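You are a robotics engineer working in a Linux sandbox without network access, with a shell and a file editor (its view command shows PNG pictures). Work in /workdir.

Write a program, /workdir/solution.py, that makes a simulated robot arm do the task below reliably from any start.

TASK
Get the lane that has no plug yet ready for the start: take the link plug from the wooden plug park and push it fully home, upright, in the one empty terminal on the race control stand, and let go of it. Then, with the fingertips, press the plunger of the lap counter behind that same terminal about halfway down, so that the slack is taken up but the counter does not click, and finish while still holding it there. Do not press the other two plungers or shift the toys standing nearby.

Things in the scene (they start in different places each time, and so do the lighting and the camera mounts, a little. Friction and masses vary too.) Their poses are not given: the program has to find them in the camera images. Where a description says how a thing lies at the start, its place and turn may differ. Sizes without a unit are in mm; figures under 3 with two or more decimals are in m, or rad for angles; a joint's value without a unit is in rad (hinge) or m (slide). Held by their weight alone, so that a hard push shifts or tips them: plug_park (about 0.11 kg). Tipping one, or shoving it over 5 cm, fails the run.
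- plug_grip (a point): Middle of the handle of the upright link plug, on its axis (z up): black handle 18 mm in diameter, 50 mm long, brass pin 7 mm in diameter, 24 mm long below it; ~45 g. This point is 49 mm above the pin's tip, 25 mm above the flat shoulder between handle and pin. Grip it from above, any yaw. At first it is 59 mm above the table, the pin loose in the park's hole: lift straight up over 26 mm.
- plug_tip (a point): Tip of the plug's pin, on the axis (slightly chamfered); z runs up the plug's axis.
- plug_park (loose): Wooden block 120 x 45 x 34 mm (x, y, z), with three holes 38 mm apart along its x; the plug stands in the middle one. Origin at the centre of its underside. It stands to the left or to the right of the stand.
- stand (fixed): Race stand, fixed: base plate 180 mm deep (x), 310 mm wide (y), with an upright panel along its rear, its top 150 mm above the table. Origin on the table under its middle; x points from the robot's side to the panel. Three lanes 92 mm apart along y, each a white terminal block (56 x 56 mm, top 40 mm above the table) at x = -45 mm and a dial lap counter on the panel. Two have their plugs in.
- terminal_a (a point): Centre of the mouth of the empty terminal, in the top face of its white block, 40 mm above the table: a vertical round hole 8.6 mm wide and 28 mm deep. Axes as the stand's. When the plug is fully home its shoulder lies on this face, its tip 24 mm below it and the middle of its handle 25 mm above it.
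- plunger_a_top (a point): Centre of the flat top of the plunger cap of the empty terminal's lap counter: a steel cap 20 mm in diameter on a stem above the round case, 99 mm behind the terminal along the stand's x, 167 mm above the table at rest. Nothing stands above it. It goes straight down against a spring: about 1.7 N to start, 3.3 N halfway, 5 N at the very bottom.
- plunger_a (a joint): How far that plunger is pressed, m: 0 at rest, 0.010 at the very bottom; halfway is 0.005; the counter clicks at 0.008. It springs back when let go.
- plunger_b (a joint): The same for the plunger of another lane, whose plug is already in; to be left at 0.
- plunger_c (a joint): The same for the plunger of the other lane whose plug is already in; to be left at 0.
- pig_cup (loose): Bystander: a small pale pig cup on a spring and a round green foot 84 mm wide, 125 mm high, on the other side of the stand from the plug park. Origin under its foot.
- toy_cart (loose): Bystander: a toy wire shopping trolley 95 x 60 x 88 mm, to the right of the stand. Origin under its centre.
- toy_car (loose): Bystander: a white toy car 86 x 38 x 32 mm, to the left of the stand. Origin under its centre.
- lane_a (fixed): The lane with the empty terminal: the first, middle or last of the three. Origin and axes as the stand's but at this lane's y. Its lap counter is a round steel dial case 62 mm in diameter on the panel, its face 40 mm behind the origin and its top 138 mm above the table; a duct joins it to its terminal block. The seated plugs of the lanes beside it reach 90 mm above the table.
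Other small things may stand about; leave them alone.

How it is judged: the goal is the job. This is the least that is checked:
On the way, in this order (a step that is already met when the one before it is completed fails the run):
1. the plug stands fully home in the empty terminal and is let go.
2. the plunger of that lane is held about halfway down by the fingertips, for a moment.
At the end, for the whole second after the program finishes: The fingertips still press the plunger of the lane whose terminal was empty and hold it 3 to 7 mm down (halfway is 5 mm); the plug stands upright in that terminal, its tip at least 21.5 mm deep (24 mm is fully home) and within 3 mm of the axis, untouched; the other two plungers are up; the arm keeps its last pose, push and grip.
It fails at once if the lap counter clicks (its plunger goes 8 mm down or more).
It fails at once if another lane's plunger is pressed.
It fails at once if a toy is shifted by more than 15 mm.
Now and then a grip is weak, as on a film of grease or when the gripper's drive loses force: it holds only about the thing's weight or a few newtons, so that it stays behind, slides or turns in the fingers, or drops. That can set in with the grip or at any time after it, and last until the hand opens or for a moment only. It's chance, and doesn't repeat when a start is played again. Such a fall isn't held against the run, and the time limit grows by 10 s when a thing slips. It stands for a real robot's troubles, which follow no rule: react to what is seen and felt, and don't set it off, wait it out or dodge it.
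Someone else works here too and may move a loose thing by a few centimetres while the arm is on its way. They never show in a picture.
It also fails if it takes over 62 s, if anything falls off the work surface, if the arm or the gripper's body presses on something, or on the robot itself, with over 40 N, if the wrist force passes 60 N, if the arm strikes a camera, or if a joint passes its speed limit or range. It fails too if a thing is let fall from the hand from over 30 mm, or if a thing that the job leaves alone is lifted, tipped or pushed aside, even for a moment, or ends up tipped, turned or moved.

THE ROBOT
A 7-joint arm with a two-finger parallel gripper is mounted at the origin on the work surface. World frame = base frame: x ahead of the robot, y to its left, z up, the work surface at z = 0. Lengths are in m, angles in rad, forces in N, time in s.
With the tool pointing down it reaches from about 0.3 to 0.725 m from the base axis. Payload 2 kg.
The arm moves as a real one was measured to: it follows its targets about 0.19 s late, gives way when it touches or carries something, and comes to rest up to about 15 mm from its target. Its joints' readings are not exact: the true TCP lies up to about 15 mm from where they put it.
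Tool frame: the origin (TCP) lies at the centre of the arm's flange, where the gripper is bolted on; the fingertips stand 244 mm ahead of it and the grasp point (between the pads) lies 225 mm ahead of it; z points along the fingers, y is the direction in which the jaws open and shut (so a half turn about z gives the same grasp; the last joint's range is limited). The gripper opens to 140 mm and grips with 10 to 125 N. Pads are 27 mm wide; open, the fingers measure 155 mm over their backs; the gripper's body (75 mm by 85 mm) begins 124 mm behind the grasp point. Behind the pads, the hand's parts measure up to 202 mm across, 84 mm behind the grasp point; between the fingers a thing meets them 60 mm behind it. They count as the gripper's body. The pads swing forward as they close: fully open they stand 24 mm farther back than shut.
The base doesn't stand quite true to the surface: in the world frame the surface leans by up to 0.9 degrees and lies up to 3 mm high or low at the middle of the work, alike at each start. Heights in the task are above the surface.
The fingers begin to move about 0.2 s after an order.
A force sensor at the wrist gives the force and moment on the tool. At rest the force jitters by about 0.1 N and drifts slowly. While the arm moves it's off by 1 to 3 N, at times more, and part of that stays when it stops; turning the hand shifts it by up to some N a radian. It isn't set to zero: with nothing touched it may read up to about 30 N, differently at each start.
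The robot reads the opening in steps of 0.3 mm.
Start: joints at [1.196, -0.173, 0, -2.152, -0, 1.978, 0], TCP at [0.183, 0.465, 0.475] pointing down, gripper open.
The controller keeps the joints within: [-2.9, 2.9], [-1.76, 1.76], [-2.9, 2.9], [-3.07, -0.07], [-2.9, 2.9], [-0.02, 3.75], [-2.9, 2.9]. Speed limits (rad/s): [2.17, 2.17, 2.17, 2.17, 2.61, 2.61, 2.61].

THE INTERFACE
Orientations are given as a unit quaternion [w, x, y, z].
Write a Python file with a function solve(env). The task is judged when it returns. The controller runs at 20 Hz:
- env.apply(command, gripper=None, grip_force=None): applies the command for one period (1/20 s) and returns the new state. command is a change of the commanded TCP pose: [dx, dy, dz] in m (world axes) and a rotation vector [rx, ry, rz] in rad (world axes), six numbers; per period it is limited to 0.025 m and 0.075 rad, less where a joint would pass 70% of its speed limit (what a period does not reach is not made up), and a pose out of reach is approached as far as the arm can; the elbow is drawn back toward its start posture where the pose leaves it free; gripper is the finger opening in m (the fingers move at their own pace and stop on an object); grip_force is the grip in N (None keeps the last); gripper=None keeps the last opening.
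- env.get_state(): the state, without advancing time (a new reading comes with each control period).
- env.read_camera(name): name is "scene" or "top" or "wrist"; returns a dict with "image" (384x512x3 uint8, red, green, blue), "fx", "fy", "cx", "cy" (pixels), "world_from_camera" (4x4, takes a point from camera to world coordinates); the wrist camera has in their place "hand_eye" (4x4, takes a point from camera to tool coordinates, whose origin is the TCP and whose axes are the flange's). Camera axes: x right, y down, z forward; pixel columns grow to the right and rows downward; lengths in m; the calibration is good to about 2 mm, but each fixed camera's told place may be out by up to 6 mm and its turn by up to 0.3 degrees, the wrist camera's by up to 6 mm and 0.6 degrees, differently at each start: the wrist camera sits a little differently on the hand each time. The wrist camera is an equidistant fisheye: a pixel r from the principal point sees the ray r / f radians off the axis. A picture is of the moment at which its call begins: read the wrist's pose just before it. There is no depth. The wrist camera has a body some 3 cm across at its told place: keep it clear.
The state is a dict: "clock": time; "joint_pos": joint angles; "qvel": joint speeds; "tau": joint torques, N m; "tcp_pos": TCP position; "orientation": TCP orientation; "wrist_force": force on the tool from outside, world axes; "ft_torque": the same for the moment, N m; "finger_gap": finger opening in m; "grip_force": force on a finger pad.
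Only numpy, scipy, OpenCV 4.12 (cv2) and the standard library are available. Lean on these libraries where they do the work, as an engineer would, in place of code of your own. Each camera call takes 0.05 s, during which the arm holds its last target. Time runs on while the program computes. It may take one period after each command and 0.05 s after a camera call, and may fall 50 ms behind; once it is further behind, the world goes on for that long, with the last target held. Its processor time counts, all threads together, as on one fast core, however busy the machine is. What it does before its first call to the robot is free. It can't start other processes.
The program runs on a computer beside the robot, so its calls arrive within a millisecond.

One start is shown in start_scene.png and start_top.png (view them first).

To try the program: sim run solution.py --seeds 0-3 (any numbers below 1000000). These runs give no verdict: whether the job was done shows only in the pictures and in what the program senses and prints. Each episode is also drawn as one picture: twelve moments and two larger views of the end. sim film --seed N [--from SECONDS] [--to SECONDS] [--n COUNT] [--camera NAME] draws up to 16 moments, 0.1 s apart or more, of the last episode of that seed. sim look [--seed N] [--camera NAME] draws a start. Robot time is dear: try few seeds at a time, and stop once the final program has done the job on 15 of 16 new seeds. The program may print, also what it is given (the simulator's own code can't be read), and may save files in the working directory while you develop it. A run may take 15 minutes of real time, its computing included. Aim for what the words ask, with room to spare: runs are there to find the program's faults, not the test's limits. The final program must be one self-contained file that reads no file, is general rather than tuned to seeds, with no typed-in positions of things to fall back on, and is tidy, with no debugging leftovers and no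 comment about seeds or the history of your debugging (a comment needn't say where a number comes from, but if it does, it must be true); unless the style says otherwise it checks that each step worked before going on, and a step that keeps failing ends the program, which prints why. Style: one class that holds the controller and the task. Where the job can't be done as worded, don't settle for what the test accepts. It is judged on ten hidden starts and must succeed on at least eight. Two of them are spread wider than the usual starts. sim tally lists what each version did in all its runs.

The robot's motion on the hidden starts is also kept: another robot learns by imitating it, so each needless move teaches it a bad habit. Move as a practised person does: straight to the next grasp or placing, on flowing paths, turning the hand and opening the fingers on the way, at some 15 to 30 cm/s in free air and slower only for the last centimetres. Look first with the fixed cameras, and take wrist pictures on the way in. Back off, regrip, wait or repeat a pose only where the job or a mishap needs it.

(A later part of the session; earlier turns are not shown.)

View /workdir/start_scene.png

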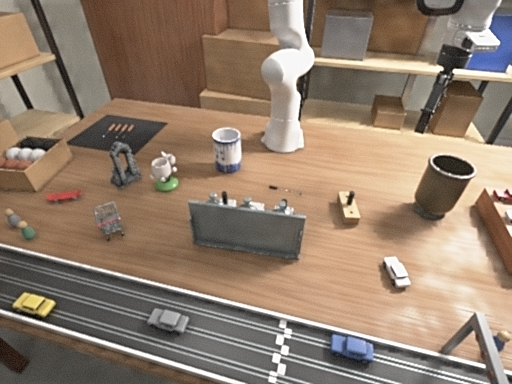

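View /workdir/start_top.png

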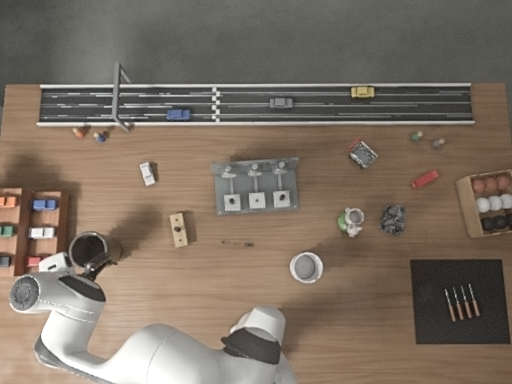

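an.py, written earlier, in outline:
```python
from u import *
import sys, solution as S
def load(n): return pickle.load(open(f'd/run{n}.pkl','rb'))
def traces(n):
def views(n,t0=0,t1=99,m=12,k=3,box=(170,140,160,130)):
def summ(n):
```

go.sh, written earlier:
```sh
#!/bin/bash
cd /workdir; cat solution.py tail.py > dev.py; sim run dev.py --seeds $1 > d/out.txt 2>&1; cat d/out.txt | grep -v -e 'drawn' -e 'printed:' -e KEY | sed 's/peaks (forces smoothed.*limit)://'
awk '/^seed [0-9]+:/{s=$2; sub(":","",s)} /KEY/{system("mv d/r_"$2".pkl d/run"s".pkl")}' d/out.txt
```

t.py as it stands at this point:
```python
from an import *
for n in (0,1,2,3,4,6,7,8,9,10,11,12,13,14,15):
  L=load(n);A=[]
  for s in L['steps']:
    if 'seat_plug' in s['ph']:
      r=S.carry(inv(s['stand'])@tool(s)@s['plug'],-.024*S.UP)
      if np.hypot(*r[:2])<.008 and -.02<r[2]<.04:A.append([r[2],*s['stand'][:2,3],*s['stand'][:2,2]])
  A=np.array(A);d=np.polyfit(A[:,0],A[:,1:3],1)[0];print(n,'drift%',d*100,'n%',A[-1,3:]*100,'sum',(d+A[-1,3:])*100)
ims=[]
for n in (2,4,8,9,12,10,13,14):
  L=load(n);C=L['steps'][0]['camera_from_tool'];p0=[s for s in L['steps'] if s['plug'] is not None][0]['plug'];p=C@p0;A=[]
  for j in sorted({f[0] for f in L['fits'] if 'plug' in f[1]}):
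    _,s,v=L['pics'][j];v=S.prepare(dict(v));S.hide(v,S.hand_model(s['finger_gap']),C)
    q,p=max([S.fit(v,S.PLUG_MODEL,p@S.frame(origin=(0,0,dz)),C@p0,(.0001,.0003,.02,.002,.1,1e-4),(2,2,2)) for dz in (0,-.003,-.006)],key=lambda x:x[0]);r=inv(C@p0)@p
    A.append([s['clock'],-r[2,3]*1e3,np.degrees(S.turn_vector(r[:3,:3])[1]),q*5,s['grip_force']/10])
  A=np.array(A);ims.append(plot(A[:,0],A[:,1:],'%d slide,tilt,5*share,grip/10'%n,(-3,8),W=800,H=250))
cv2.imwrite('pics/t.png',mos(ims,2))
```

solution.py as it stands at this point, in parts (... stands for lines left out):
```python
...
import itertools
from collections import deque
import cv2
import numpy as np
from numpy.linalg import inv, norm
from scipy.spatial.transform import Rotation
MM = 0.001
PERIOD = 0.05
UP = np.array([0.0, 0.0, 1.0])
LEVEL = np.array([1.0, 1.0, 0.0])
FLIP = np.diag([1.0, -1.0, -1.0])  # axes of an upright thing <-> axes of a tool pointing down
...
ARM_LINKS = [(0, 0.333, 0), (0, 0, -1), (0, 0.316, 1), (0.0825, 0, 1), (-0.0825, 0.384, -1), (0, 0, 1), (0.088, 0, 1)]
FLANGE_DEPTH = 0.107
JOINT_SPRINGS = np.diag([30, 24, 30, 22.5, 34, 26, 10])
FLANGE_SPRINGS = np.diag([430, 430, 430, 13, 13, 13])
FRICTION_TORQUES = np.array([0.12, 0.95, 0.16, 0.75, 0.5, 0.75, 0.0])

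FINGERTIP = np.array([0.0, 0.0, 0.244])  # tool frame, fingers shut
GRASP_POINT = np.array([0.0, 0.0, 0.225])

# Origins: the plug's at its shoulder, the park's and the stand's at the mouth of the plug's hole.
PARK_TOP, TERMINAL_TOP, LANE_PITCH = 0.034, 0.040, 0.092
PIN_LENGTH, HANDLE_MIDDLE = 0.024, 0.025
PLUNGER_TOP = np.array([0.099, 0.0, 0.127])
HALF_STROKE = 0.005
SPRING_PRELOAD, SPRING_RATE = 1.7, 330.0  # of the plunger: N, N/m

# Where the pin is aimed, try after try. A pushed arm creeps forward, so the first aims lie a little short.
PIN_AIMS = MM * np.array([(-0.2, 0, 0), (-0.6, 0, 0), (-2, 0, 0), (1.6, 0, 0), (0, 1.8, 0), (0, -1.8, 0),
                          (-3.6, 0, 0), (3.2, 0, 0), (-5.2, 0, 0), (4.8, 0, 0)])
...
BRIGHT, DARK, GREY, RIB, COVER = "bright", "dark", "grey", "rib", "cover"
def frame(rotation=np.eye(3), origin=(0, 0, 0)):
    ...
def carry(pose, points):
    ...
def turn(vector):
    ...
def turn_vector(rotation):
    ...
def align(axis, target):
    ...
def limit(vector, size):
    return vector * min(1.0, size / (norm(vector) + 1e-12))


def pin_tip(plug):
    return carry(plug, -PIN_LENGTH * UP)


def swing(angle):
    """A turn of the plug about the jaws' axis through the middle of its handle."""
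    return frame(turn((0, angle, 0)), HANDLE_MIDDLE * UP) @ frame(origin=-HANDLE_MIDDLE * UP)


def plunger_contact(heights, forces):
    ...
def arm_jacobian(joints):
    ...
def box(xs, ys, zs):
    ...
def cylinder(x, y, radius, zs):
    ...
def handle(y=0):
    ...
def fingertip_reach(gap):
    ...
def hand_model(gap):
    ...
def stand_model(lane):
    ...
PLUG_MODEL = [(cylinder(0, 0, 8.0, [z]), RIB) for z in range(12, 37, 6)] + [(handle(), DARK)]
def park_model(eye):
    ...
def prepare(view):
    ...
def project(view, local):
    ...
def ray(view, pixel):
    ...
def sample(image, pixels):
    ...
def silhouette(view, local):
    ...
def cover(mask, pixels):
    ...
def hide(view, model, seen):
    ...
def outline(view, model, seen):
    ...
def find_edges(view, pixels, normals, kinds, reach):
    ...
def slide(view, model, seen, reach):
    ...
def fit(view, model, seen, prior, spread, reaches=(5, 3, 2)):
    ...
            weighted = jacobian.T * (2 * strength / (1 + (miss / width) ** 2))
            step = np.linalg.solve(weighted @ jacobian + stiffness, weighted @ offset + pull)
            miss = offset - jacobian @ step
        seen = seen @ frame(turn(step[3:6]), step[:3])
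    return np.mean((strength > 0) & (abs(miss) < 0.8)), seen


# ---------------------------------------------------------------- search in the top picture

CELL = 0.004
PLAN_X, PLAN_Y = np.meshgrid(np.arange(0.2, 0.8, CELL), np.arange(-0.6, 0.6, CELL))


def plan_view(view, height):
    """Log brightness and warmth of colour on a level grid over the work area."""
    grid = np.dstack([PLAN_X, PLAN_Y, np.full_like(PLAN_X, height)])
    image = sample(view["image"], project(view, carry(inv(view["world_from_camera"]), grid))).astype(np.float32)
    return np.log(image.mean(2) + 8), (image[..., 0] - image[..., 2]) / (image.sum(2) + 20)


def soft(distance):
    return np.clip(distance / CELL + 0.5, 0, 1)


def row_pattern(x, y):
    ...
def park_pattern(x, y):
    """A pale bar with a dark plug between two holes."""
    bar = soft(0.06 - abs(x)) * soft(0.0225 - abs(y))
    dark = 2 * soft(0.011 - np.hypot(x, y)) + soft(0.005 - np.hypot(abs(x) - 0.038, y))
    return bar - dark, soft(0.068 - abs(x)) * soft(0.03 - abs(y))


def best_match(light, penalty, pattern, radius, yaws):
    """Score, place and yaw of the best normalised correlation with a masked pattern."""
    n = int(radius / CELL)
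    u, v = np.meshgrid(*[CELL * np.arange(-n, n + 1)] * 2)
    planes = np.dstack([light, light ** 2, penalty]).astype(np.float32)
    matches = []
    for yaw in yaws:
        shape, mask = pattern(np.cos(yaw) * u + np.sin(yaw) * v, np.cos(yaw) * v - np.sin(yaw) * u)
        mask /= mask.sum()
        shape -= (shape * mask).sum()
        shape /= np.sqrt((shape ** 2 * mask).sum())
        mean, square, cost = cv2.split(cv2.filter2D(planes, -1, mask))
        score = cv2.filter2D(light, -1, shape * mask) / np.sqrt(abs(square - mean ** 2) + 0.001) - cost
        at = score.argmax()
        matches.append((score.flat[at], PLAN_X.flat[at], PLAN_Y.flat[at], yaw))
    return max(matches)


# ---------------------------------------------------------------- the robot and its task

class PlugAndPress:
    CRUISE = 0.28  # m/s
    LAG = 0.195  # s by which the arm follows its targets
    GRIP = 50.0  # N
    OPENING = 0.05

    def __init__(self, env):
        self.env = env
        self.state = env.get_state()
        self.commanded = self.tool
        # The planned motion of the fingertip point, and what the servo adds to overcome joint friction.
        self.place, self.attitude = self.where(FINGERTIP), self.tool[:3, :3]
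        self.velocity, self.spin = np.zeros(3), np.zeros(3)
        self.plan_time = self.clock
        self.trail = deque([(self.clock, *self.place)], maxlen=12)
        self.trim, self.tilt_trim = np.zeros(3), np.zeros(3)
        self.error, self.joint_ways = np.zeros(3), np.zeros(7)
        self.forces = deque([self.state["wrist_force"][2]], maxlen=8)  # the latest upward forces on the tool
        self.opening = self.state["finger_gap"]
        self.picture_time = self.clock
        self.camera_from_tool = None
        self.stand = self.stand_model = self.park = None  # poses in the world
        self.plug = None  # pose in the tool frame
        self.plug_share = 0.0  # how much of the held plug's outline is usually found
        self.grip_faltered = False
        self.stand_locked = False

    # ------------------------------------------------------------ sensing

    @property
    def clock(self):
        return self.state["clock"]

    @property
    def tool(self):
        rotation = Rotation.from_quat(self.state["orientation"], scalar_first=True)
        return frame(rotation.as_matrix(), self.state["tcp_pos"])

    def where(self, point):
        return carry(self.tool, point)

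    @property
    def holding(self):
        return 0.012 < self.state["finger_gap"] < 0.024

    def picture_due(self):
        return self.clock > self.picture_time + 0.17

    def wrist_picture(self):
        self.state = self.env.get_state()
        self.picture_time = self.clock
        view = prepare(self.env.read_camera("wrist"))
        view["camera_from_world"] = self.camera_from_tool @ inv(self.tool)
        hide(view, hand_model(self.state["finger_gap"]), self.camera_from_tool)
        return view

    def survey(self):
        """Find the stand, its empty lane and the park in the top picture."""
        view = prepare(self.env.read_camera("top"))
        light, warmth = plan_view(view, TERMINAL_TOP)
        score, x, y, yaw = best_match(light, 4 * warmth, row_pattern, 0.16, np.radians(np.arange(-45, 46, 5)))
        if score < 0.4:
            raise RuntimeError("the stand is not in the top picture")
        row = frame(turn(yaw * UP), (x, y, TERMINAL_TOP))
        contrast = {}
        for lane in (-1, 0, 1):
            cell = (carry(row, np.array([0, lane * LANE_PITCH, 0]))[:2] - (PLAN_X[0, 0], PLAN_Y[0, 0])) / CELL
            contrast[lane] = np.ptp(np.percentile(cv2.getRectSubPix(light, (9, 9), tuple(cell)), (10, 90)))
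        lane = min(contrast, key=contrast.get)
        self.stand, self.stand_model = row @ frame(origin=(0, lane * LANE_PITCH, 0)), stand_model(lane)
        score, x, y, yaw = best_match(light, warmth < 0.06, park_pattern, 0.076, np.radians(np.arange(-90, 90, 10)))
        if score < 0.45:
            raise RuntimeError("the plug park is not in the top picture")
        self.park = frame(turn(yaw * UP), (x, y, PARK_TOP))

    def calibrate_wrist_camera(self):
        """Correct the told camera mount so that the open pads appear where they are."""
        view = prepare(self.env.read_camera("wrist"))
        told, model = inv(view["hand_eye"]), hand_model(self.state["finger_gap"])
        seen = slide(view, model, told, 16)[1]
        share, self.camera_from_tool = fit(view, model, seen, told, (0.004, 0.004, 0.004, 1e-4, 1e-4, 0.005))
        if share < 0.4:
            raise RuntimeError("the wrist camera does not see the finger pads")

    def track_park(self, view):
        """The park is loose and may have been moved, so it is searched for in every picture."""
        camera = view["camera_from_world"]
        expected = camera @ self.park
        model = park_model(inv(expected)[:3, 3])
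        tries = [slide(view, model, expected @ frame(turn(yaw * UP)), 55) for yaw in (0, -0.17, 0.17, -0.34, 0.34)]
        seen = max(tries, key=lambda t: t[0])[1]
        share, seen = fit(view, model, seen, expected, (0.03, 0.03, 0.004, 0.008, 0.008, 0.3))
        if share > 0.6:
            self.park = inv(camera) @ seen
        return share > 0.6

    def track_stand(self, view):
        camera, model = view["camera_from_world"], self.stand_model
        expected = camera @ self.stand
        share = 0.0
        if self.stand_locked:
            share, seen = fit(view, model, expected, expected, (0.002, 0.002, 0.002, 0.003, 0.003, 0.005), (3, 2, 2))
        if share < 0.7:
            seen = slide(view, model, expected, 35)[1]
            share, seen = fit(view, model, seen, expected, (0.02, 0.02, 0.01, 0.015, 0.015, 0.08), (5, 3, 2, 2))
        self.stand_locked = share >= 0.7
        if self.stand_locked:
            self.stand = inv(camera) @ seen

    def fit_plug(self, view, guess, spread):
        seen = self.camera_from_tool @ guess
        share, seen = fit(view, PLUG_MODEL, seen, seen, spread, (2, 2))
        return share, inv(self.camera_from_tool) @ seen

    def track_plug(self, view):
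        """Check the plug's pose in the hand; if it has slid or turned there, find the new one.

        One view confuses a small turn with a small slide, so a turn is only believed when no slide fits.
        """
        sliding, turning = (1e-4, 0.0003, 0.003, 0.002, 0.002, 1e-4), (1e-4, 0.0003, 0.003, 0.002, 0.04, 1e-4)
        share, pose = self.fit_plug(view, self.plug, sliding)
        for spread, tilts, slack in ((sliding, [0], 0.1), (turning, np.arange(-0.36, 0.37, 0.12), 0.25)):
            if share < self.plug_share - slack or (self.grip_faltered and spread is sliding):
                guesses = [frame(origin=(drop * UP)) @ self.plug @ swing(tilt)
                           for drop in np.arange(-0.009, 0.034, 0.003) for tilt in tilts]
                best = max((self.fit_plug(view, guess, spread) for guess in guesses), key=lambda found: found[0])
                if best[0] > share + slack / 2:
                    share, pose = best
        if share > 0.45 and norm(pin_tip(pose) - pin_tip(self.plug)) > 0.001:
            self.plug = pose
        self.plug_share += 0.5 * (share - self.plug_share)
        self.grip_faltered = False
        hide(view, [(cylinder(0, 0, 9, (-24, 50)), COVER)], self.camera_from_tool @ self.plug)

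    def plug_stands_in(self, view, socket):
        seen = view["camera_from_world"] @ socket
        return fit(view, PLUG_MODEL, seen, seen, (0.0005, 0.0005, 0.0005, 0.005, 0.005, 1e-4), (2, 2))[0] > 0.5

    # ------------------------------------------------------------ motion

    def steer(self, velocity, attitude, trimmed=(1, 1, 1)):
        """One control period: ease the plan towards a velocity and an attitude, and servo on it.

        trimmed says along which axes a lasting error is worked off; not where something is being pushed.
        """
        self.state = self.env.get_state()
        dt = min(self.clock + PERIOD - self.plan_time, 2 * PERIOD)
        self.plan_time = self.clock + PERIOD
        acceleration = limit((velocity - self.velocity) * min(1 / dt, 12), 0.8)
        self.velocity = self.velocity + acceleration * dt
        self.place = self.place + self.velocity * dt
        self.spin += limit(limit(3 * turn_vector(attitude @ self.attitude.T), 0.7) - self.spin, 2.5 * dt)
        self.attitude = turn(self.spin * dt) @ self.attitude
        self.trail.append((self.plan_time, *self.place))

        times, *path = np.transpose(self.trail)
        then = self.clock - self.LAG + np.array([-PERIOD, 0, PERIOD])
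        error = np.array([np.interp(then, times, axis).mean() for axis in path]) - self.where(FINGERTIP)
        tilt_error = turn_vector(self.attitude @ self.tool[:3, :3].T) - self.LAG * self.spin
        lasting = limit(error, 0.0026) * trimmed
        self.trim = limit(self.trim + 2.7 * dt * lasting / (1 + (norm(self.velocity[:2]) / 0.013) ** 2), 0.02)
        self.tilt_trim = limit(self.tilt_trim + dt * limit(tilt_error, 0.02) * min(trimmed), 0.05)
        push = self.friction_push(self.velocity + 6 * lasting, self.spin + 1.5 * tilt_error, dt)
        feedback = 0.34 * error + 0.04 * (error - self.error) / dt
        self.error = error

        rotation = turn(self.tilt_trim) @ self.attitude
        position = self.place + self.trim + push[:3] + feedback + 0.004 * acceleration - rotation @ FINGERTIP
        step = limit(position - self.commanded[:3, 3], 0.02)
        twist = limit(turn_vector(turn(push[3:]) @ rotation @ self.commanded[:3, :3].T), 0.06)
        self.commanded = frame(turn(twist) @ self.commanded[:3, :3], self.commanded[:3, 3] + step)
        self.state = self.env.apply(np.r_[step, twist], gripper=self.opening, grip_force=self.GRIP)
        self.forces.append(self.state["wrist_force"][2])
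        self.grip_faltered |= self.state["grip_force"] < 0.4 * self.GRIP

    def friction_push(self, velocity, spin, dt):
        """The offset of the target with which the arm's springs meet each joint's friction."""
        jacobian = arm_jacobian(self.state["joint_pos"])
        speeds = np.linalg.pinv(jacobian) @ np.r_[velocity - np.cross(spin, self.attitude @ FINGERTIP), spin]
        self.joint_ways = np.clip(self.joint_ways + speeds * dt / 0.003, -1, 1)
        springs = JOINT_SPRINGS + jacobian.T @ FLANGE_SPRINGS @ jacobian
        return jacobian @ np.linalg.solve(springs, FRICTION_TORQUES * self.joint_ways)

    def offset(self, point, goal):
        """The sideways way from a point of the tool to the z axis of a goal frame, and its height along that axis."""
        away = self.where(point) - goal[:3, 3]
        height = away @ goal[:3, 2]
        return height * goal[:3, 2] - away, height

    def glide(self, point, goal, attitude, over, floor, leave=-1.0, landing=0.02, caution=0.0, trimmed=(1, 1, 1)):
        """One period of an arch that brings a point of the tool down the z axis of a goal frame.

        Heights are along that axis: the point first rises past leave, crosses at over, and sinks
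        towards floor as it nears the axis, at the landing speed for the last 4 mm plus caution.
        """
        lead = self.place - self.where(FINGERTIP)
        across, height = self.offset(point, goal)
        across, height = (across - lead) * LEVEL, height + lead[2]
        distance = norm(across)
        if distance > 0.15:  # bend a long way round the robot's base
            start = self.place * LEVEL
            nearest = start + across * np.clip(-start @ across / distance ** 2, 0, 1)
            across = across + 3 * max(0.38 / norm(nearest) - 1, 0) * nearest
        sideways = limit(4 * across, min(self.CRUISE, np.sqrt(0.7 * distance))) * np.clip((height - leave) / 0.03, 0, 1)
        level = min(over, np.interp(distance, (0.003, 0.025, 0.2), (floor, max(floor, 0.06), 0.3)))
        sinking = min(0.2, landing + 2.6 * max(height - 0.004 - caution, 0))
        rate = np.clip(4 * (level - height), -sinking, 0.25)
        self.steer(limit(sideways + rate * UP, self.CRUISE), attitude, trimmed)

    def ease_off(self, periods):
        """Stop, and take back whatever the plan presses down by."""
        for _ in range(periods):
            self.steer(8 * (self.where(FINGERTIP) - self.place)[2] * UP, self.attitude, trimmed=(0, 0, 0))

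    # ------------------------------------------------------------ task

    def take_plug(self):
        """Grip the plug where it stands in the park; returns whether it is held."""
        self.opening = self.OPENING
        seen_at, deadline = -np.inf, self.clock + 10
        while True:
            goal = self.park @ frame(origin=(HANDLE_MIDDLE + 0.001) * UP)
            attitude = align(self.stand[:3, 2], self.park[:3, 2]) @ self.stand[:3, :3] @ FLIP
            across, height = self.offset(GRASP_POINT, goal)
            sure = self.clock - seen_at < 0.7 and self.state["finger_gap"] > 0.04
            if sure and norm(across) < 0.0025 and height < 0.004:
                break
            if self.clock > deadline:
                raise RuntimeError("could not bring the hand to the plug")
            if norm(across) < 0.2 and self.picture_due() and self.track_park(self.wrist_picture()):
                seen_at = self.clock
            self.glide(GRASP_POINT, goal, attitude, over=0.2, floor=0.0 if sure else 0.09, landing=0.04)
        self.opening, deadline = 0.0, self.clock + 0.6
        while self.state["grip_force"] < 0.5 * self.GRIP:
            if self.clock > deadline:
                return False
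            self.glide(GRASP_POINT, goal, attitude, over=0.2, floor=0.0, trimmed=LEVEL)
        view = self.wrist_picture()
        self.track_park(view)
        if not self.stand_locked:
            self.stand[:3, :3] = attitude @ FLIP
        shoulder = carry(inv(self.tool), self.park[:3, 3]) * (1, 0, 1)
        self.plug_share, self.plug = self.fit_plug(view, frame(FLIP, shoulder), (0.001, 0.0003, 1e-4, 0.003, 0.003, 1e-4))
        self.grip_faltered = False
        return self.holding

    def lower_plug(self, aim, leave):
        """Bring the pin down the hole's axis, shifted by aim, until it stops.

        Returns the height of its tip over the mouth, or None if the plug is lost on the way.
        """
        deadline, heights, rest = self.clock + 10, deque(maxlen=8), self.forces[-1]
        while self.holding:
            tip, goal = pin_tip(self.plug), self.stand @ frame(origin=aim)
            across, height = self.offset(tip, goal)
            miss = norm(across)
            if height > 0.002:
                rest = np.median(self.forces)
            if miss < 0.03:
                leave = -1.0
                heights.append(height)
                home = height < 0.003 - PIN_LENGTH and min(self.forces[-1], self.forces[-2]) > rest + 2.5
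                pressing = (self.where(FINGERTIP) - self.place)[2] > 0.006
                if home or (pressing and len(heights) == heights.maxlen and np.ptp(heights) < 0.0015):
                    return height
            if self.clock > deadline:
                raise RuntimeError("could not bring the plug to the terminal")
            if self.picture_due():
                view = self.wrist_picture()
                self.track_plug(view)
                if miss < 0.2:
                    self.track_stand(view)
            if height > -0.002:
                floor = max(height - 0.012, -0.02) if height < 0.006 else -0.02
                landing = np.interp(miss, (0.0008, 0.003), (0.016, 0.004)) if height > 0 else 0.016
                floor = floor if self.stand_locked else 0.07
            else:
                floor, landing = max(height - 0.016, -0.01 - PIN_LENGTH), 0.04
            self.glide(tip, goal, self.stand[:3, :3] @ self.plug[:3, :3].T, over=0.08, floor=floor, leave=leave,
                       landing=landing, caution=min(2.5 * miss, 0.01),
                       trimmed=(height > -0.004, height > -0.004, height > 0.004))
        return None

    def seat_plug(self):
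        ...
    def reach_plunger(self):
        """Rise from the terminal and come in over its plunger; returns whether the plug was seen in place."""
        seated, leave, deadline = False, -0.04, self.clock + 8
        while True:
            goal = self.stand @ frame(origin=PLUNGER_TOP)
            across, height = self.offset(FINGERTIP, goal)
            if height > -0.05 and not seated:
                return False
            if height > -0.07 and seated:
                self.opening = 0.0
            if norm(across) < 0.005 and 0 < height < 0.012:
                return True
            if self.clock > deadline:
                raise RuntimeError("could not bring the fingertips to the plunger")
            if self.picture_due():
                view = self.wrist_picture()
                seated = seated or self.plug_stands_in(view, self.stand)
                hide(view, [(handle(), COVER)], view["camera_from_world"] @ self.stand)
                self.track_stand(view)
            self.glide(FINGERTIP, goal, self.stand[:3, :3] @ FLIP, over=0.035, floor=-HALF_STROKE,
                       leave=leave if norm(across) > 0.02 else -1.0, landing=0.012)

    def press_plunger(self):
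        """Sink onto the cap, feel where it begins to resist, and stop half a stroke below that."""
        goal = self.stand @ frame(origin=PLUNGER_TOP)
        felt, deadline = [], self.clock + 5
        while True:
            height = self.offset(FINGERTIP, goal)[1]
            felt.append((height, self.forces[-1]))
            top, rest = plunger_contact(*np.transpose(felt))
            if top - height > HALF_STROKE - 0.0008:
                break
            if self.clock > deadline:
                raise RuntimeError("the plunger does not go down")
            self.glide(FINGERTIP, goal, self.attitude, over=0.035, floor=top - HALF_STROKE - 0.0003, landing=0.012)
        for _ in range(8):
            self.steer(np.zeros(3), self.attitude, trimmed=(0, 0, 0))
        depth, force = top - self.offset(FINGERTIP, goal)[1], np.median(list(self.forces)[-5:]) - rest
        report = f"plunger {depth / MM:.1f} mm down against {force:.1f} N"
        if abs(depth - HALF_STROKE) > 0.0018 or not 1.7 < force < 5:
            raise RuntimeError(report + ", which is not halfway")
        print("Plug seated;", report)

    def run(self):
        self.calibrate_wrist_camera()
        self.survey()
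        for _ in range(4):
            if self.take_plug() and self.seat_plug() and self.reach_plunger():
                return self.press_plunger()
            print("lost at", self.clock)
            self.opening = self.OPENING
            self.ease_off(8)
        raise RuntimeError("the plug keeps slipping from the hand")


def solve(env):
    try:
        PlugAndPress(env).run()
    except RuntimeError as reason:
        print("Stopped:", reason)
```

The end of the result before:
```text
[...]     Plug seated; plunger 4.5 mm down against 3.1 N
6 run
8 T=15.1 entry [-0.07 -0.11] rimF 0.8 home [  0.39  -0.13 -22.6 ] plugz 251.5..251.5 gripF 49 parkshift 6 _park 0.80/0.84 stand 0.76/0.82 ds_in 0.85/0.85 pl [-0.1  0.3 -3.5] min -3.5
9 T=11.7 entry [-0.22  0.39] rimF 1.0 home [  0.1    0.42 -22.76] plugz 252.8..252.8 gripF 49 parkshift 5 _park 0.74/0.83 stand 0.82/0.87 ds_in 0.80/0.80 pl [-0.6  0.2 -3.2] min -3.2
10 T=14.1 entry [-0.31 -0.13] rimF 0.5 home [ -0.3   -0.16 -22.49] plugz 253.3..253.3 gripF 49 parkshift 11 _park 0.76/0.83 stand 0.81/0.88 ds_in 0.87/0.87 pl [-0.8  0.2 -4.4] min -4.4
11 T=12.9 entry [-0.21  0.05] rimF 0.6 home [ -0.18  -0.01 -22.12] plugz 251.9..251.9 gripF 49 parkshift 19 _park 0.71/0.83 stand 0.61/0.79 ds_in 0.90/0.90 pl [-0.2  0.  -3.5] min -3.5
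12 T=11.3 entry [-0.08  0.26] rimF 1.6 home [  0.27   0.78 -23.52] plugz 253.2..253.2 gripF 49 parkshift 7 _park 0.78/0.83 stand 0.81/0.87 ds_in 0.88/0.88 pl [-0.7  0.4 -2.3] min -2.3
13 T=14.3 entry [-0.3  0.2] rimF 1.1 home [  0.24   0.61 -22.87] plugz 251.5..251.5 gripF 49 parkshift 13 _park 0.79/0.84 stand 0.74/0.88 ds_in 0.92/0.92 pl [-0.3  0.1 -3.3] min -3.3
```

```bash
cd /workdir; sed -i 's/HALF_STROKE - 0.0008:/HALF_STROKE - 0.0004:/; s/floor=top - HALF_STROKE - 0.0003/floor=top - HALF_STROKE - 0.0006/' solution.py
cat > drop.py <<'E'

_apply=_Env.apply
def _dropping(s,c,**k):
    r=s.r
    if r.plug is not None and not hasattr(s,'t0'):
        s.t0=r.clock; s.rng=np.random.default_rng(int(abs(r.park[0,3])*1e3)); d=norm((r.stand-r.park)[:2,3]); s.at=s.t0+s.rng.uniform(DROP_LO,DROP_HI+d/.28*DROP_F)
    if hasattr(s,'t0') and s.at<r.clock<s.at+.3: k['gripper']=.022
    return _apply(s,c,**k)
_Env.apply=_dropping
E
cat > look.py <<'E'
def _run(self):
    self.calibrate_wrist_camera();self.survey();self.take_plug();self.seat_plug()
    goal=frame(origin=self.where(FINGERTIP)*LEVEL);self.opening=.12
    for i in range(50):
        self.glide(FINGERTIP,goal,self.attitude,over=.2,floor=.2)
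        if i%5==0:self.wrist_picture()
_run.__code__=_run.__code__.replace(co_name='run');PlugAndPress.run=_run
E
sed -i 's/cat solution.py tail.py > dev.py/cat solution.py tail.py ${@:2} > dev.py/' go.sh; echo "DROP_LO,DROP_HI,DROP_F=.3,.5,.8" > dcfg.py
./go.sh 20-23 dcfg.py drop.py look.py; cat > t.py <<'E'
from an import *
ims=[]
for n in range(20,24):
    L=load(n);P=L['pics'];ims+=[P[k][2]['image'][...,::-1] for k in (-10,-3,-1)]
cv2.imwrite('pics/t.png',mos(ims,3))
E
python3 t.py
```

View /workdir/pics/t.png

```text
seed 20: ran (12.27 s, 0.57 s of it while the program computed)
   {'wrist_N': 2.81, 'joint_speed': 0.36}
seed 21: ran (9.46 s, 0.61 s of it while the program computed)
   {'wrist_N': 3.67, 'joint_speed': 0.29}
seed 22: ran (11.86 s, 0.56 s of it while the program computed)
   {'wrist_N': 4.37, 'joint_speed': 0.31}
seed 23: ran (9.53 s, 0.58 s of it while the program computed)
   {'wrist_N': 2.83, 'joint_speed': 0.26}
4 run
```

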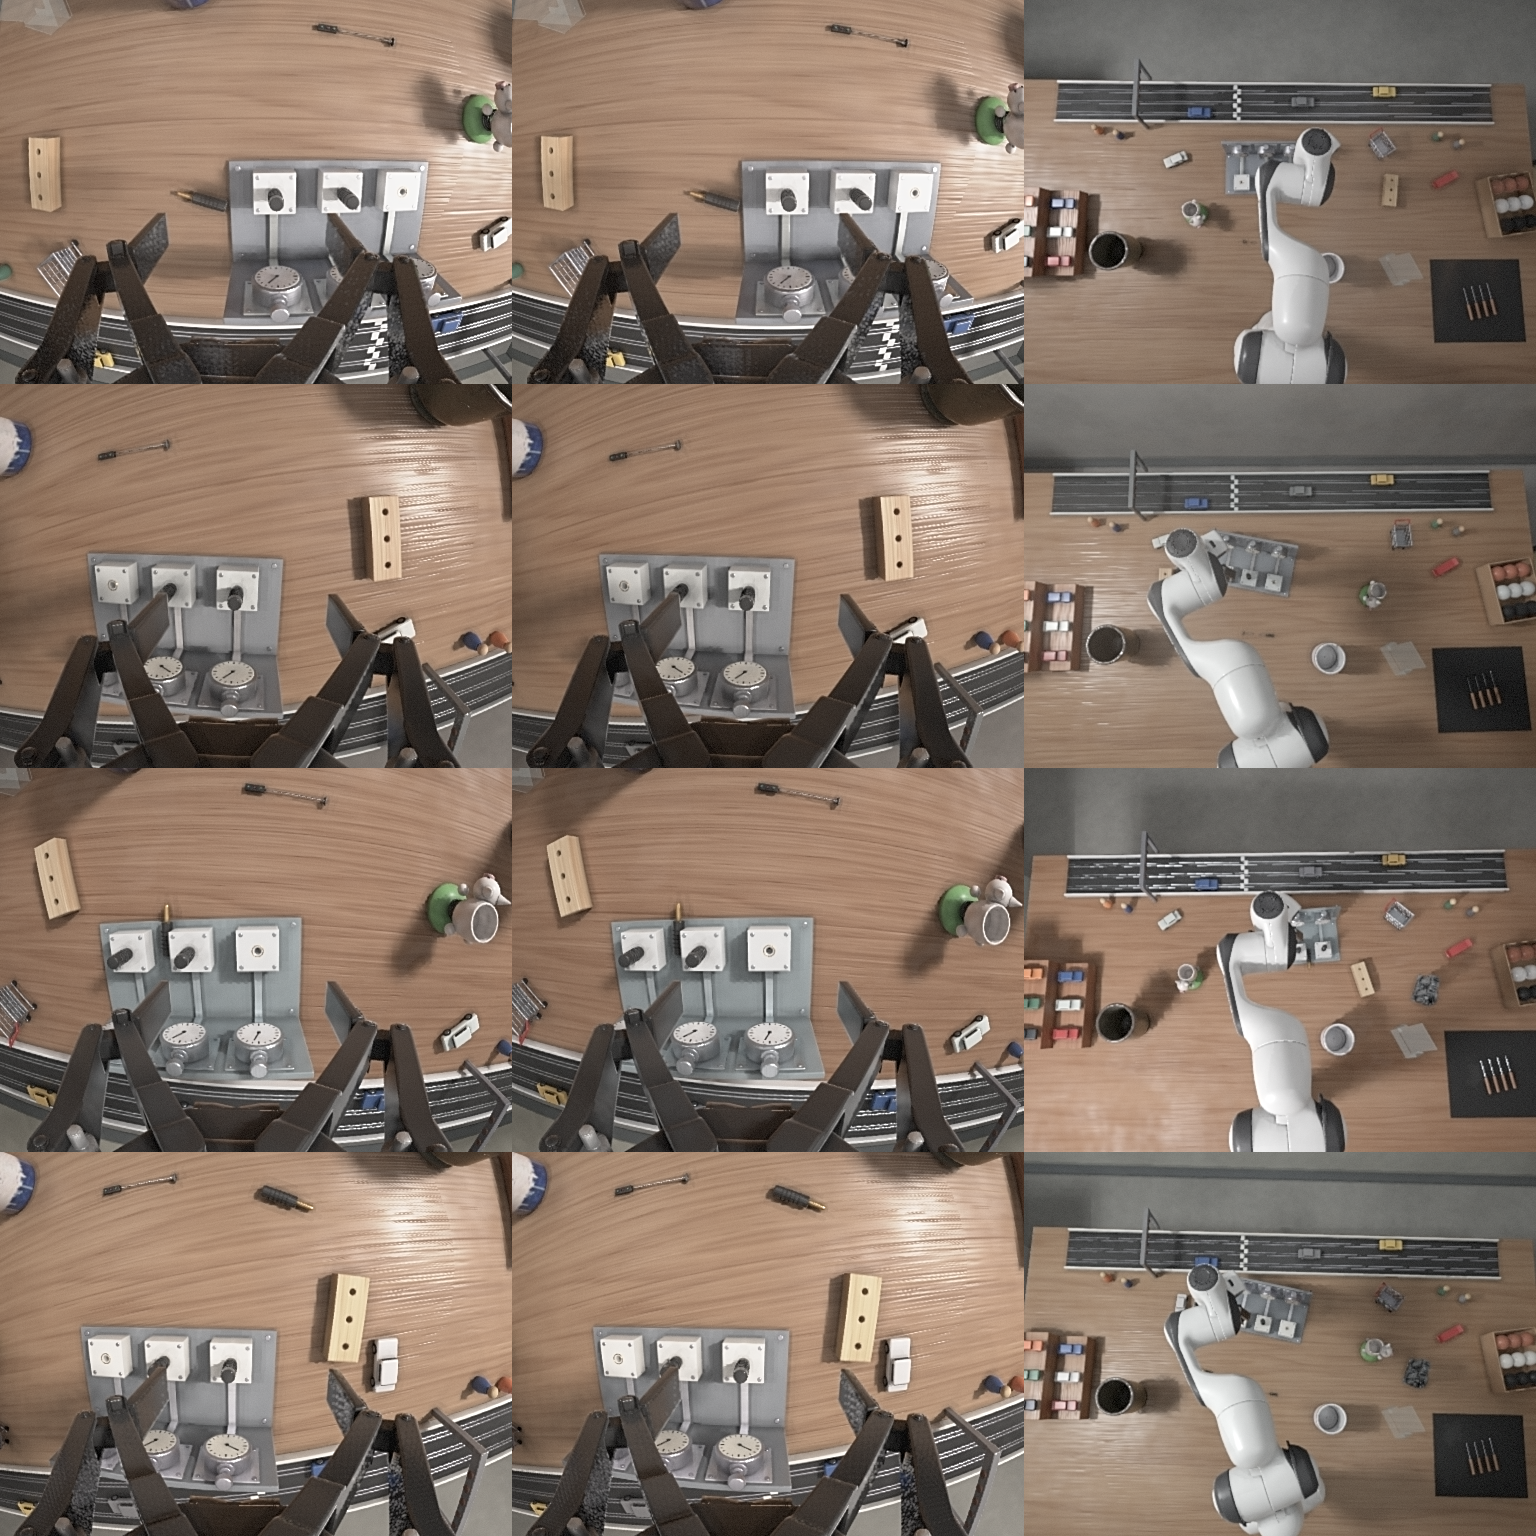

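```bash
cd /workdir; cp solution.py v1.py; python3 - <<'E'
s=open('solution.py').read()
def rep(a,b):
    global s
    assert s.count(a)==1,(a,s.count(a)); s=s.replace(a,b)
rep('''def plan_view(view, height):
    """Log brightness and warmth of colour on a level grid over the work area."""
    grid = np.dstack([PLAN_X, PLAN_Y, np.full_like(PLAN_X, height)])
    image = sample(view["image"], project(view, carry(inv(view["world_from_camera"]), grid))).astype(np.float32)
    return np.log(image.mean(2) + 8), (image[..., 0] - image[..., 2]) / (image.sum(2) + 20)
''','''def plan_view(view, surface):
    """Log brightness, warmth of colour and what is out of sight, on a grid in the xy plane of a frame."""
    grid = np.dstack([PLAN_X, PLAN_Y, np.zeros_like(PLAN_X)])
    grid[..., 2] = (surface[:3, 3] - grid) @ surface[:3, 2] / surface[2, 2]
    pixels = project(view, carry(view["camera_from_world"], grid))
    image = sample(view["image"], pixels).astype(np.float32)
    unseen = sample(cv2.copyMakeBorder(view["hidden"], 1, 1, 1, 1, cv2.BORDER_CONSTANT, value=1), pixels + 1)
    return np.log(image.mean(2) + 8), (image[..., 0] - image[..., 2]) / (image.sum(2) + 20), unseen > 0


def plan_cell(points):
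    return (points[..., :2] - (PLAN_X[0, 0], PLAN_Y[0, 0])) / CELL


def footprint(pose, xs, ys):
    local = carry(inv(pose), np.dstack([PLAN_X, PLAN_Y, np.full_like(PLAN_X, pose[2, 3])])) / MM
    return (local[..., 0] > xs[0]) & (local[..., 0] < xs[1]) & (local[..., 1] > ys[0]) & (local[..., 1] < ys[1])
''')
rep("search in the top picture","search on a plan of the table")
rep('''def best_match''','''def handle_pattern(x, y):
    """The dark handle of a lying plug."""
    return -soft(0.025 - abs(x)) * soft(0.0085 - abs(y)), soft(0.034 - abs(x)) * soft(0.018 - abs(y))


def best_match''')
rep('''def swing(''','''def lying(middle, axis):
    """Pose of a plug on its side, from the middle of its handle and the level direction of its top."""
    return frame(np.column_stack([UP, np.cross(axis, UP), axis]), middle - HANDLE_MIDDLE * axis)


def swing(''')
rep('''        light, warmth = plan_view(view, TERMINAL_TOP)
''','''        view["camera_from_world"] = inv(view["world_from_camera"])
        light, warmth, _ = plan_view(view, frame(origin=TERMINAL_TOP * UP))
        self.clutter = (warmth < 0.07) | (light < cv2.blur(light, (15, 15)) - 0.4)
''')
rep('''            cell = (carry(row, np.array([0, lane * LANE_PITCH, 0]))[:2] - (PLAN_X[0, 0], PLAN_Y[0, 0])) / CELL
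''','''            cell = plan_cell(carry(row, np.array([0, lane * LANE_PITCH, 0])))
''')
rep("        self.stand, self.stand_model = row @","        self.plate = footprint(row, (-40, 140), (-155, 155))\n        self.stand, self.stand_model = row @")
rep("        self.stand_locked = False\n","        self.stand_locked = False\n        self.plate = self.clutter = None  # masks on the plan of the table\n        self.lean = np.eye(3)  # turns the stand's x to the side that the hand leans to, if it leans\n")
rep("frame(origin=(drop * UP)) @ self.plug @ swing(tilt)","self.plug @ frame(origin=-drop * UP) @ swing(tilt)")
rep("np.arange(-0.009, 0.034, 0.003)","np.arange(-0.012, 0.034, 0.003)")
rep('''        self.spin += limit(limit(3 * turn_vector(attitude @ self.attitude.T), 0.7) - self.spin, 2.5 * dt)
''','''        way = turn_vector(attitude @ self.attitude.T)
        if abs(self.state["joint_pos"][6] - way[2]) > np.pi:  # the last joint has to go the long way round
            way = -np.sign(way[2]) * UP
        self.spin += limit(limit(3 * way, 0.7) - self.spin, 2.5 * dt)
''')
rep('''        level = min(over,''','''        if norm(turn_vector(attitude @ self.attitude.T)) > 0.3:
            floor = max(floor, min(over, 0.1))
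        level = min(over,''')
rep("self.stand @ frame(origin=aim)","self.stand @ frame(self.lean) @ frame(origin=aim)")
rep("self.stand[:3, :3] @ self.plug[:3, :3].T, over","goal[:3, :3] @ self.plug[:3, :3].T, over")
rep('''            self.glide(FINGERTIP, goal, self.stand[:3, :3] @ FLIP, over=0.035, floor=-HALF_STROKE,
''','''            attitude = self.stand[:3, :3] @ FLIP if height > -0.06 else self.attitude
            self.glide(FINGERTIP, goal, attitude, over=0.035, floor=-HALF_STROKE,
''')
rep("            if height > -0.07 and seated:","            if height > -0.07 and seated and norm(turn_vector(self.lean)) < 1 or height > -0.04:")
rep('''        self.opening, deadline = 0.0, self.clock + 0.6
        while self.state["grip_force"] < 0.5 * self.GRIP:
            if self.clock > deadline:
                return False
            self.glide(GRASP_POINT, goal, attitude, over=0.2, floor=0.0, trimmed=LEVEL)
''','''        if not self.grip(lambda: self.glide(GRASP_POINT, goal, attitude, over=0.2, floor=0.0, trimmed=LEVEL)):
            return False
''')
rep('''        self.grip_faltered = False
        return self.holding
''','''        self.lean, self.grip_faltered = np.eye(3), False
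        return True
''')
rep('''    # ------------------------------------------------------------ task
''','''    def grip(self, meanwhile):
        """Close the fingers; returns whether they hold the handle firmly."""
        self.opening, deadline = 0.0, self.clock + 0.6
        while self.state["grip_force"] < 0.5 * self.GRIP and self.clock < deadline:
            meanwhile()
        return self.holding and self.state["grip_force"] >= 0.5 * self.GRIP

    # ------------------------------------------------------------ task
''')
a=s.index("    def run(self)");b=s.index("def solve(env)")
s=s[:a]+'''    # ------------------------------------------------------------ after a slip

    @property
    def table(self):
        return self.stand @ frame(origin=-TERMINAL_TOP * UP)

    def on_table(self, x, y):
        origin, normal = self.table[:3, 3], self.table[:3, 2]
        return np.array([x, y, origin[2] - 0.3 * (np.array([x, y]) - origin[:2]) @ normal[:2]])

    def move_over(self, spot, height, attitude):
        goal, deadline = frame(origin=spot), self.clock + 5
        while self.clock < deadline:
            across, now = self.offset(FINGERTIP, goal)
            if norm(across) < 0.015 and abs(now - height) < 0.01 and norm(self.spin) < 0.1 and norm(self.velocity) < 0.05:
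                break
            self.glide(FINGERTIP, goal, attitude, over=height, floor=height, leave=height - 0.09)

    def find_fallen_plug(self, view):
        """Pose of the plug if it is seen lying on the open table, else None."""
        light, _, unseen = plan_view(view, self.table @ frame(origin=HANDLE_RADIUS * UP))
        ruled_out = unseen | self.plate | footprint(self.park, (-60, 60), (-22, 22))
        penalty = ruled_out + 0.5 * self.clutter
        score, x, y, yaw = best_match(light, penalty, handle_pattern, 0.04, np.radians(np.arange(0, 180, 12)))
        middle, axis = self.on_table(x, y) + HANDLE_RADIUS * UP, turn(yaw * UP)[:, 0]
        ends = [lying(middle, axis), lying(middle, -axis)]
        pin = np.outer(np.linspace(-0.02, -0.006, 8), UP)
        brass = [-sample(view[GREY], project(view, carry(view["camera_from_world"] @ end, pin))[None]).mean() for end in ends]
        self.fallen = ends[np.argmax(brass)]
        print("fallen", score, x, y, yaw, brass)
        return score > 0.5 and self.track_fallen_plug(view)

    def track_fallen_plug(self, view):
        camera, model = view["camera_from_world"], [(handle(), DARK)]
        expected = camera @ self.fallen
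        share, seen = fit(view, model, slide(view, model, expected, 15)[1], expected, (0.001, 0.02, 0.02, 0.2, 0.005, 1e-4))
        if share > 0.5:
            self.fallen = inv(camera) @ seen
        return share > 0.5

    def touch_table(self, point, along, lean, over, watch=False):
        """Come down until a point of the tool meets the table beside the lying plug, along its axis.

        lean is the angle between the fingers and the plug's axis.
        """
        deadline, heights = self.clock + 10, deque(maxlen=6)
        while self.clock < deadline:
            spot = carry(self.fallen, np.array([-HANDLE_RADIUS, 0, along]))
            goal = frame(origin=spot)
            across, height = self.offset(point, goal)
            heights.append(height)
            near = norm(across) < 0.01 and height < 0.015
            if near and np.ptp(heights) < 0.001 and (self.where(FINGERTIP) - self.place)[2] > 0.006:
                return self.ease_off(4)
            if watch and height > 0.02 and norm(across) < 0.1 and self.picture_due():
                self.track_fallen_plug(self.wrist_picture())
            outward = spot * LEVEL / norm(spot[:2])
            axis = -self.fallen[:3, 2]
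            bearing = np.arctan2(np.cross(outward, axis)[2], outward @ axis)
            reachable = turn((np.clip(bearing, -2.5, 2.5) - bearing) * UP) @ self.fallen[:3, :3]
            attitude = align(UP, self.table[:3, 2]) @ reachable @ turn((0, lean, 0)) @ FLIP
            self.glide(point, goal, attitude, over=over, floor=max(height - 0.011, -0.025) if near else 0.0, leave=0.05 if norm(across) > 0.03 else -1.0,
                       landing=0.025, caution=0.006, trimmed=(1, 1, not near))
        raise RuntimeError("the fingertips do not find the table by the fallen plug")

    def clear_place(self, side):
        """A pose to lay the plug in, near where it is, with room for the hand to lean over its top end."""
        blocked = self.clutter | self.plate | footprint(self.park, (-60, 60), (-22, 22))
        room = CELL * cv2.distanceTransform(np.uint8(~blocked), cv2.DIST_L2, 5)
        spots = np.dstack([PLAN_X, PLAN_Y])
        radius = norm(spots, axis=2)
        axes = side * np.dstack([PLAN_Y, -PLAN_X]) / radius[..., None]
        margin = np.min([sample(room, plan_cell(spots + out * axes)) - need
                         for out, need in ((-0.03, 0.03), (0, 0.05), (0.1, 0.06), (0.2, 0.06))], axis=0)
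        score = np.minimum(margin, 0.02) - 0.05 * norm(spots - self.fallen[:2, 3], axis=2)
        score[(radius < 0.38) | (radius > 0.6) | (abs(PLAN_Y) > 0.4)] = -np.inf
        best = np.unravel_index(score.argmax(), score.shape)
        if margin[best] < -0.01:
            raise RuntimeError("no room on the table to stand the fallen plug up")
        return lying(self.on_table(*spots[best]) + HANDLE_RADIUS * UP, np.append(axes[best], 0))

    def take_fallen_plug(self):
        """Grip the lying plug with the hand at 45 degrees, so that leaning the other way stands it up."""
        self.opening = 0.044
        self.touch_table(FINGERTIP, HANDLE_MIDDLE, np.pi / 2, over=0.2, watch=True)
        if not self.grip(lambda: self.ease_off(1)):
            return False
        side = np.sign(carry(inv(self.stand), self.park[:3, 3])[1])  # the tall toy stands on the other side
        self.fallen = self.clear_place(side)
        self.touch_table(FINGERTIP, HANDLE_MIDDLE, np.pi / 2, over=0.2)
        if not self.holding:
            return False
        self.fallen = lying(self.where(FINGERTIP) + HANDLE_RADIUS * UP, self.fallen[:3, 2])
        self.opening = 0.044
        self.ease_off(6)
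        self.touch_table(PAD_CORNER, HANDLE_MIDDLE + 0.002, np.pi / 4, over=0.025)
        if not self.grip(lambda: self.ease_off(1)):
            return False
        rotation = FLIP @ turn((0, -np.pi / 4, 0))
        guess = frame(rotation, PAD_CORNER + rotation @ (HANDLE_RADIUS - 0.0005, 0, -HANDLE_MIDDLE - 0.002))
        self.plug, self.plug_share, self.lean = guess, 0.0, turn(side * np.pi / 2 * UP)
        self.grip_faltered = True
        return True

    def look_for_plug(self):
        """Open the hand and look where the plug went; returns the way to take it, or None if it fell home."""
        self.opening = self.OPENING
        self.ease_off(7)
        here = self.where(FINGERTIP)
        for ahead, height in ((0.0, 0.13), (0.1, 0.24), (-0.08, 0.24)):
            spot = limit(here * LEVEL + ahead * self.stand[:3, 0] * LEVEL, 0.66)
            self.opening = 0.12 if ahead else self.OPENING
            self.move_over(spot, max(height, here[2]), self.stand[:3, :3] @ FLIP)
            view = self.wrist_picture()
            self.track_stand(view)
            self.track_park(view)
            if self.stand_locked and self.plug_stands_in(view, self.stand):
                return None
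            if self.plug_stands_in(view, self.park):
                return self.take_plug
            if self.find_fallen_plug(view):
                return self.take_fallen_plug
        raise RuntimeError("the plug slipped from the hand and is not to be seen where it can be gripped")

    def run(self):
        self.calibrate_wrist_camera()
        self.survey()
        take = self.take_plug
        for _ in range(4):
            if (take is None or (take() and self.seat_plug())) and self.reach_plunger():
                return self.press_plunger()
            print("The grip on the plug failed; looking for it.")
            take = self.look_for_plug()
        raise RuntimeError("the plug keeps slipping from the hand")


'''+s[b:]
rep("PIN_LENGTH, HANDLE_MIDDLE = 0.024, 0.025","PIN_LENGTH, HANDLE_MIDDLE, HANDLE_RADIUS = 0.024, 0.025, 0.009")
rep("GRASP_POINT = np","PAD_CORNER = np.array([-0.0135, 0.0, 0.244])  # on the camera's side\nGRASP_POINT = np")
rep("self.park = None  #","self.park = self.fallen = None  #")
open('solution.py','w').write(s)
E
cat > t.py <<'E'
from an import *
class E:
    def __init__(s,L):s.L=L
    def get_state(s):return s.st
    def read_camera(s,n):return dict([p for p in s.L['pics'] if p[0]==n][s.k][2])
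ims=[]
for n in range(20,24):
  L=load(n);e=E(L);e.k=0;e.st=L['pics'][0][1];r=S.PlugAndPress(e);r.calibrate_wrist_camera();r.survey()
  r.stand=L['steps'][-1]['stand'];r.park=L['steps'][-1]['park'];e.k=-1;e.st=L['pics'][-3][1];v=r.wrist_picture();r.track_stand(v)
  print(n,r.stand_locked,r.track_park(v),r.plug_stands_in(v,r.stand),r.plug_stands_in(v,r.park),r.find_fallen_plug(v),r.fallen[:3,2],r.fallen[:3,3])
  side=np.sign(S.carry(inv(r.stand),r.park[:3,3])[1]);p=r.clear_place(side)
  im=cv2.cvtColor(np.uint8((r.clutter|r.plate|S.footprint(r.park,(-60,60),(-22,22)))*255),8);cv2.line(im,tuple(np.int32(S.plan_cell(p[:3,3]))),tuple(np.int32(S.plan_cell(p[:3,3]+.2*p[:3,2]))),(0,0,255),2);cv2.circle(im,tuple(np.int32(S.plan_cell(p[:3,3]))),4,(0,255,0),-1);ims.append(cv2.resize(im,None,fx=2,fy=2))
cv2.imwrite('pics/t.png',mos(ims,4))
E
python3 t.py
```

View /workdir/pics/t.png

```text
fallen 0.6767474 0.3200000000000001 0.01600000000000057 1.4660765716752369 [np.float32(52.01355), np.float32(39.171753)]
20 True False False False True [ 0.09  1.   -0.  ] [ 0.32 -0.01  0.  ]
fallen 0.68117476 0.3200000000000001 0.02800000000000058 1.4660765716752369 [np.float32(51.42444), np.float32(39.419678)]
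21 True True False False False [0.1  0.99 0.  ] [0.32 0.   0.01]
fallen 0.69715035 0.3200000000000001 0.024000000000000576 1.4660765716752369 [np.float32(53.217407), np.float32(37.164795)]
22 True False False False True [0.14 0.99 0.  ] [0.32 0.   0.01]
fallen 0.74143946 0.3920000000000002 0.2520000000000008 1.0471975511965976 [np.float32(56.171265), np.float32(32.610107)]
23 True True False False True [0.48 0.88 0.  ] [0.38 0.23 0.01]
```

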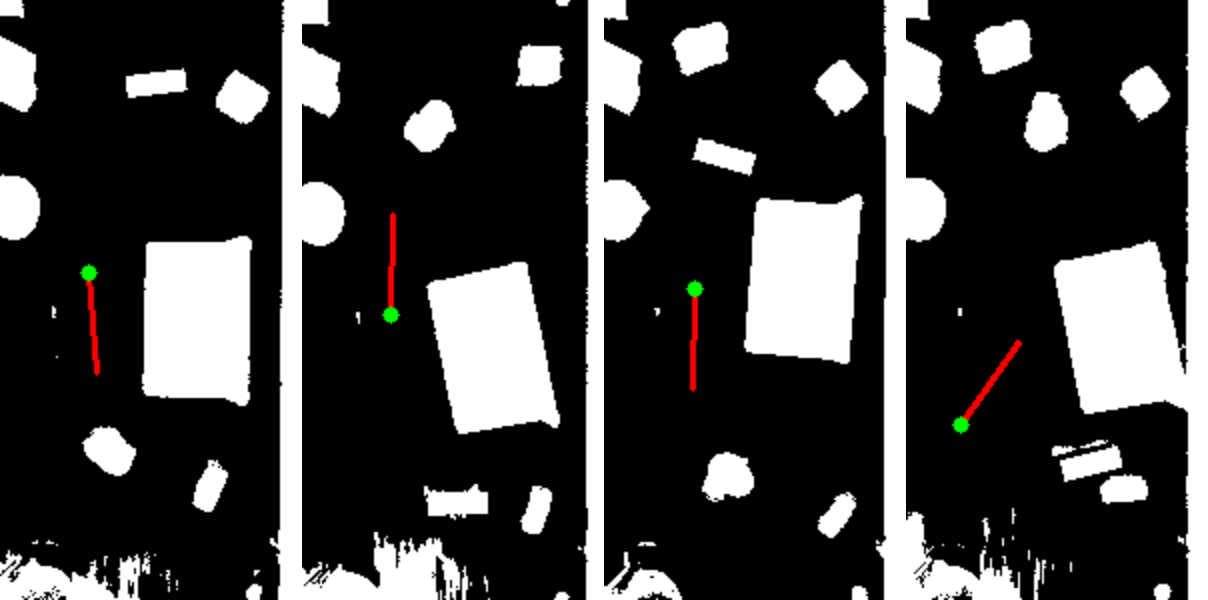

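```bash
cd /workdir; python3 - <<'E'
s=open('solution.py').read()
def rep(a,b):
    global s
    assert s.count(a)==1,(a,s.count(a)); s=s.replace(a,b)
a=s.index("    def find_fallen_plug");b=s.index("    def track_fallen_plug")
s=s[:a]+'''    def find_fallen_plug(self, view):
        """Look on the open table for a dark handle, where nothing was at first, with a brass pin at one end."""
        light, _, unseen = plan_view(view, self.table @ frame(origin=HANDLE_RADIUS * UP))
        ruled_out = unseen | self.plate | footprint(self.park, (-60, 60), (-22, 22))
        red, green, blue = cv2.split(view["image"].astype(np.float32))
        yellow = (green - blue) / (abs(red - blue) + 10)
        strips = box((0,), (-12, 0, 12), np.arange(-22, -7, 2)).reshape(3, -1, 3)  # the pin, and either side of it
        for _ in range(4):
            score, x, y, yaw = best_match(light, ruled_out, handle_pattern, 0.04, np.radians(np.arange(0, 180, 15)))
            if score < 0.4:
                break
            spot = np.hypot(PLAN_X - x, PLAN_Y - y) < 0.016
            ruled_out |= cv2.dilate(np.uint8(spot), np.ones((7, 7))) > 0
            if (self.clutter & spot & ~cv2.dilate(np.uint8(self.plate), np.ones((7, 7))).astype(bool)).any():
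                print("  old", score, x, y)
                continue
            for sign in (1, -1):
                self.fallen = lying(self.on_table(x, y) + HANDLE_RADIUS * UP, sign * turn(yaw * UP)[:, 0])
                if self.track_fallen_plug(view):
                    left, pin, right = sample(yellow, project(view, carry(view["camera_from_world"] @ self.fallen, strips))).mean(1)
                    print("  cand", score, x, y, sign, left, pin, right)
                    if pin > (left + right) / 2 + 0.04:
                        return True
        return False

'''+s[b:]
rep("(15, 15)) - 0.4)","(7, 7)) - 0.2)")
open('solution.py','w').write(s)
E
python3 t.py
```

View /workdir/pics/t.png

```text
  old 0.72399527 0.3200000000000001 0.01600000000000057
  old 0.71489215 0.7760000000000005 0.4160000000000009
  old 0.68321097 0.6360000000000003 0.33200000000000085
  old 0.68053186 0.4320000000000002 0.3000000000000008
Traceback (most recent call last):
  File "/workdir/t.py", line 10, in <module>
    print(n,r.stand_locked,r.track_park(v),r.plug_stands_in(v,r.stand),r.plug_stands_in(v,r.park),r.find_fallen_plug(v),r.fallen[:3,2],r.fallen[:3,3])
                                                                                                                        ~~~~~~~~^^^^^^
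TypeError: 'NoneType' object is not subscriptable
```

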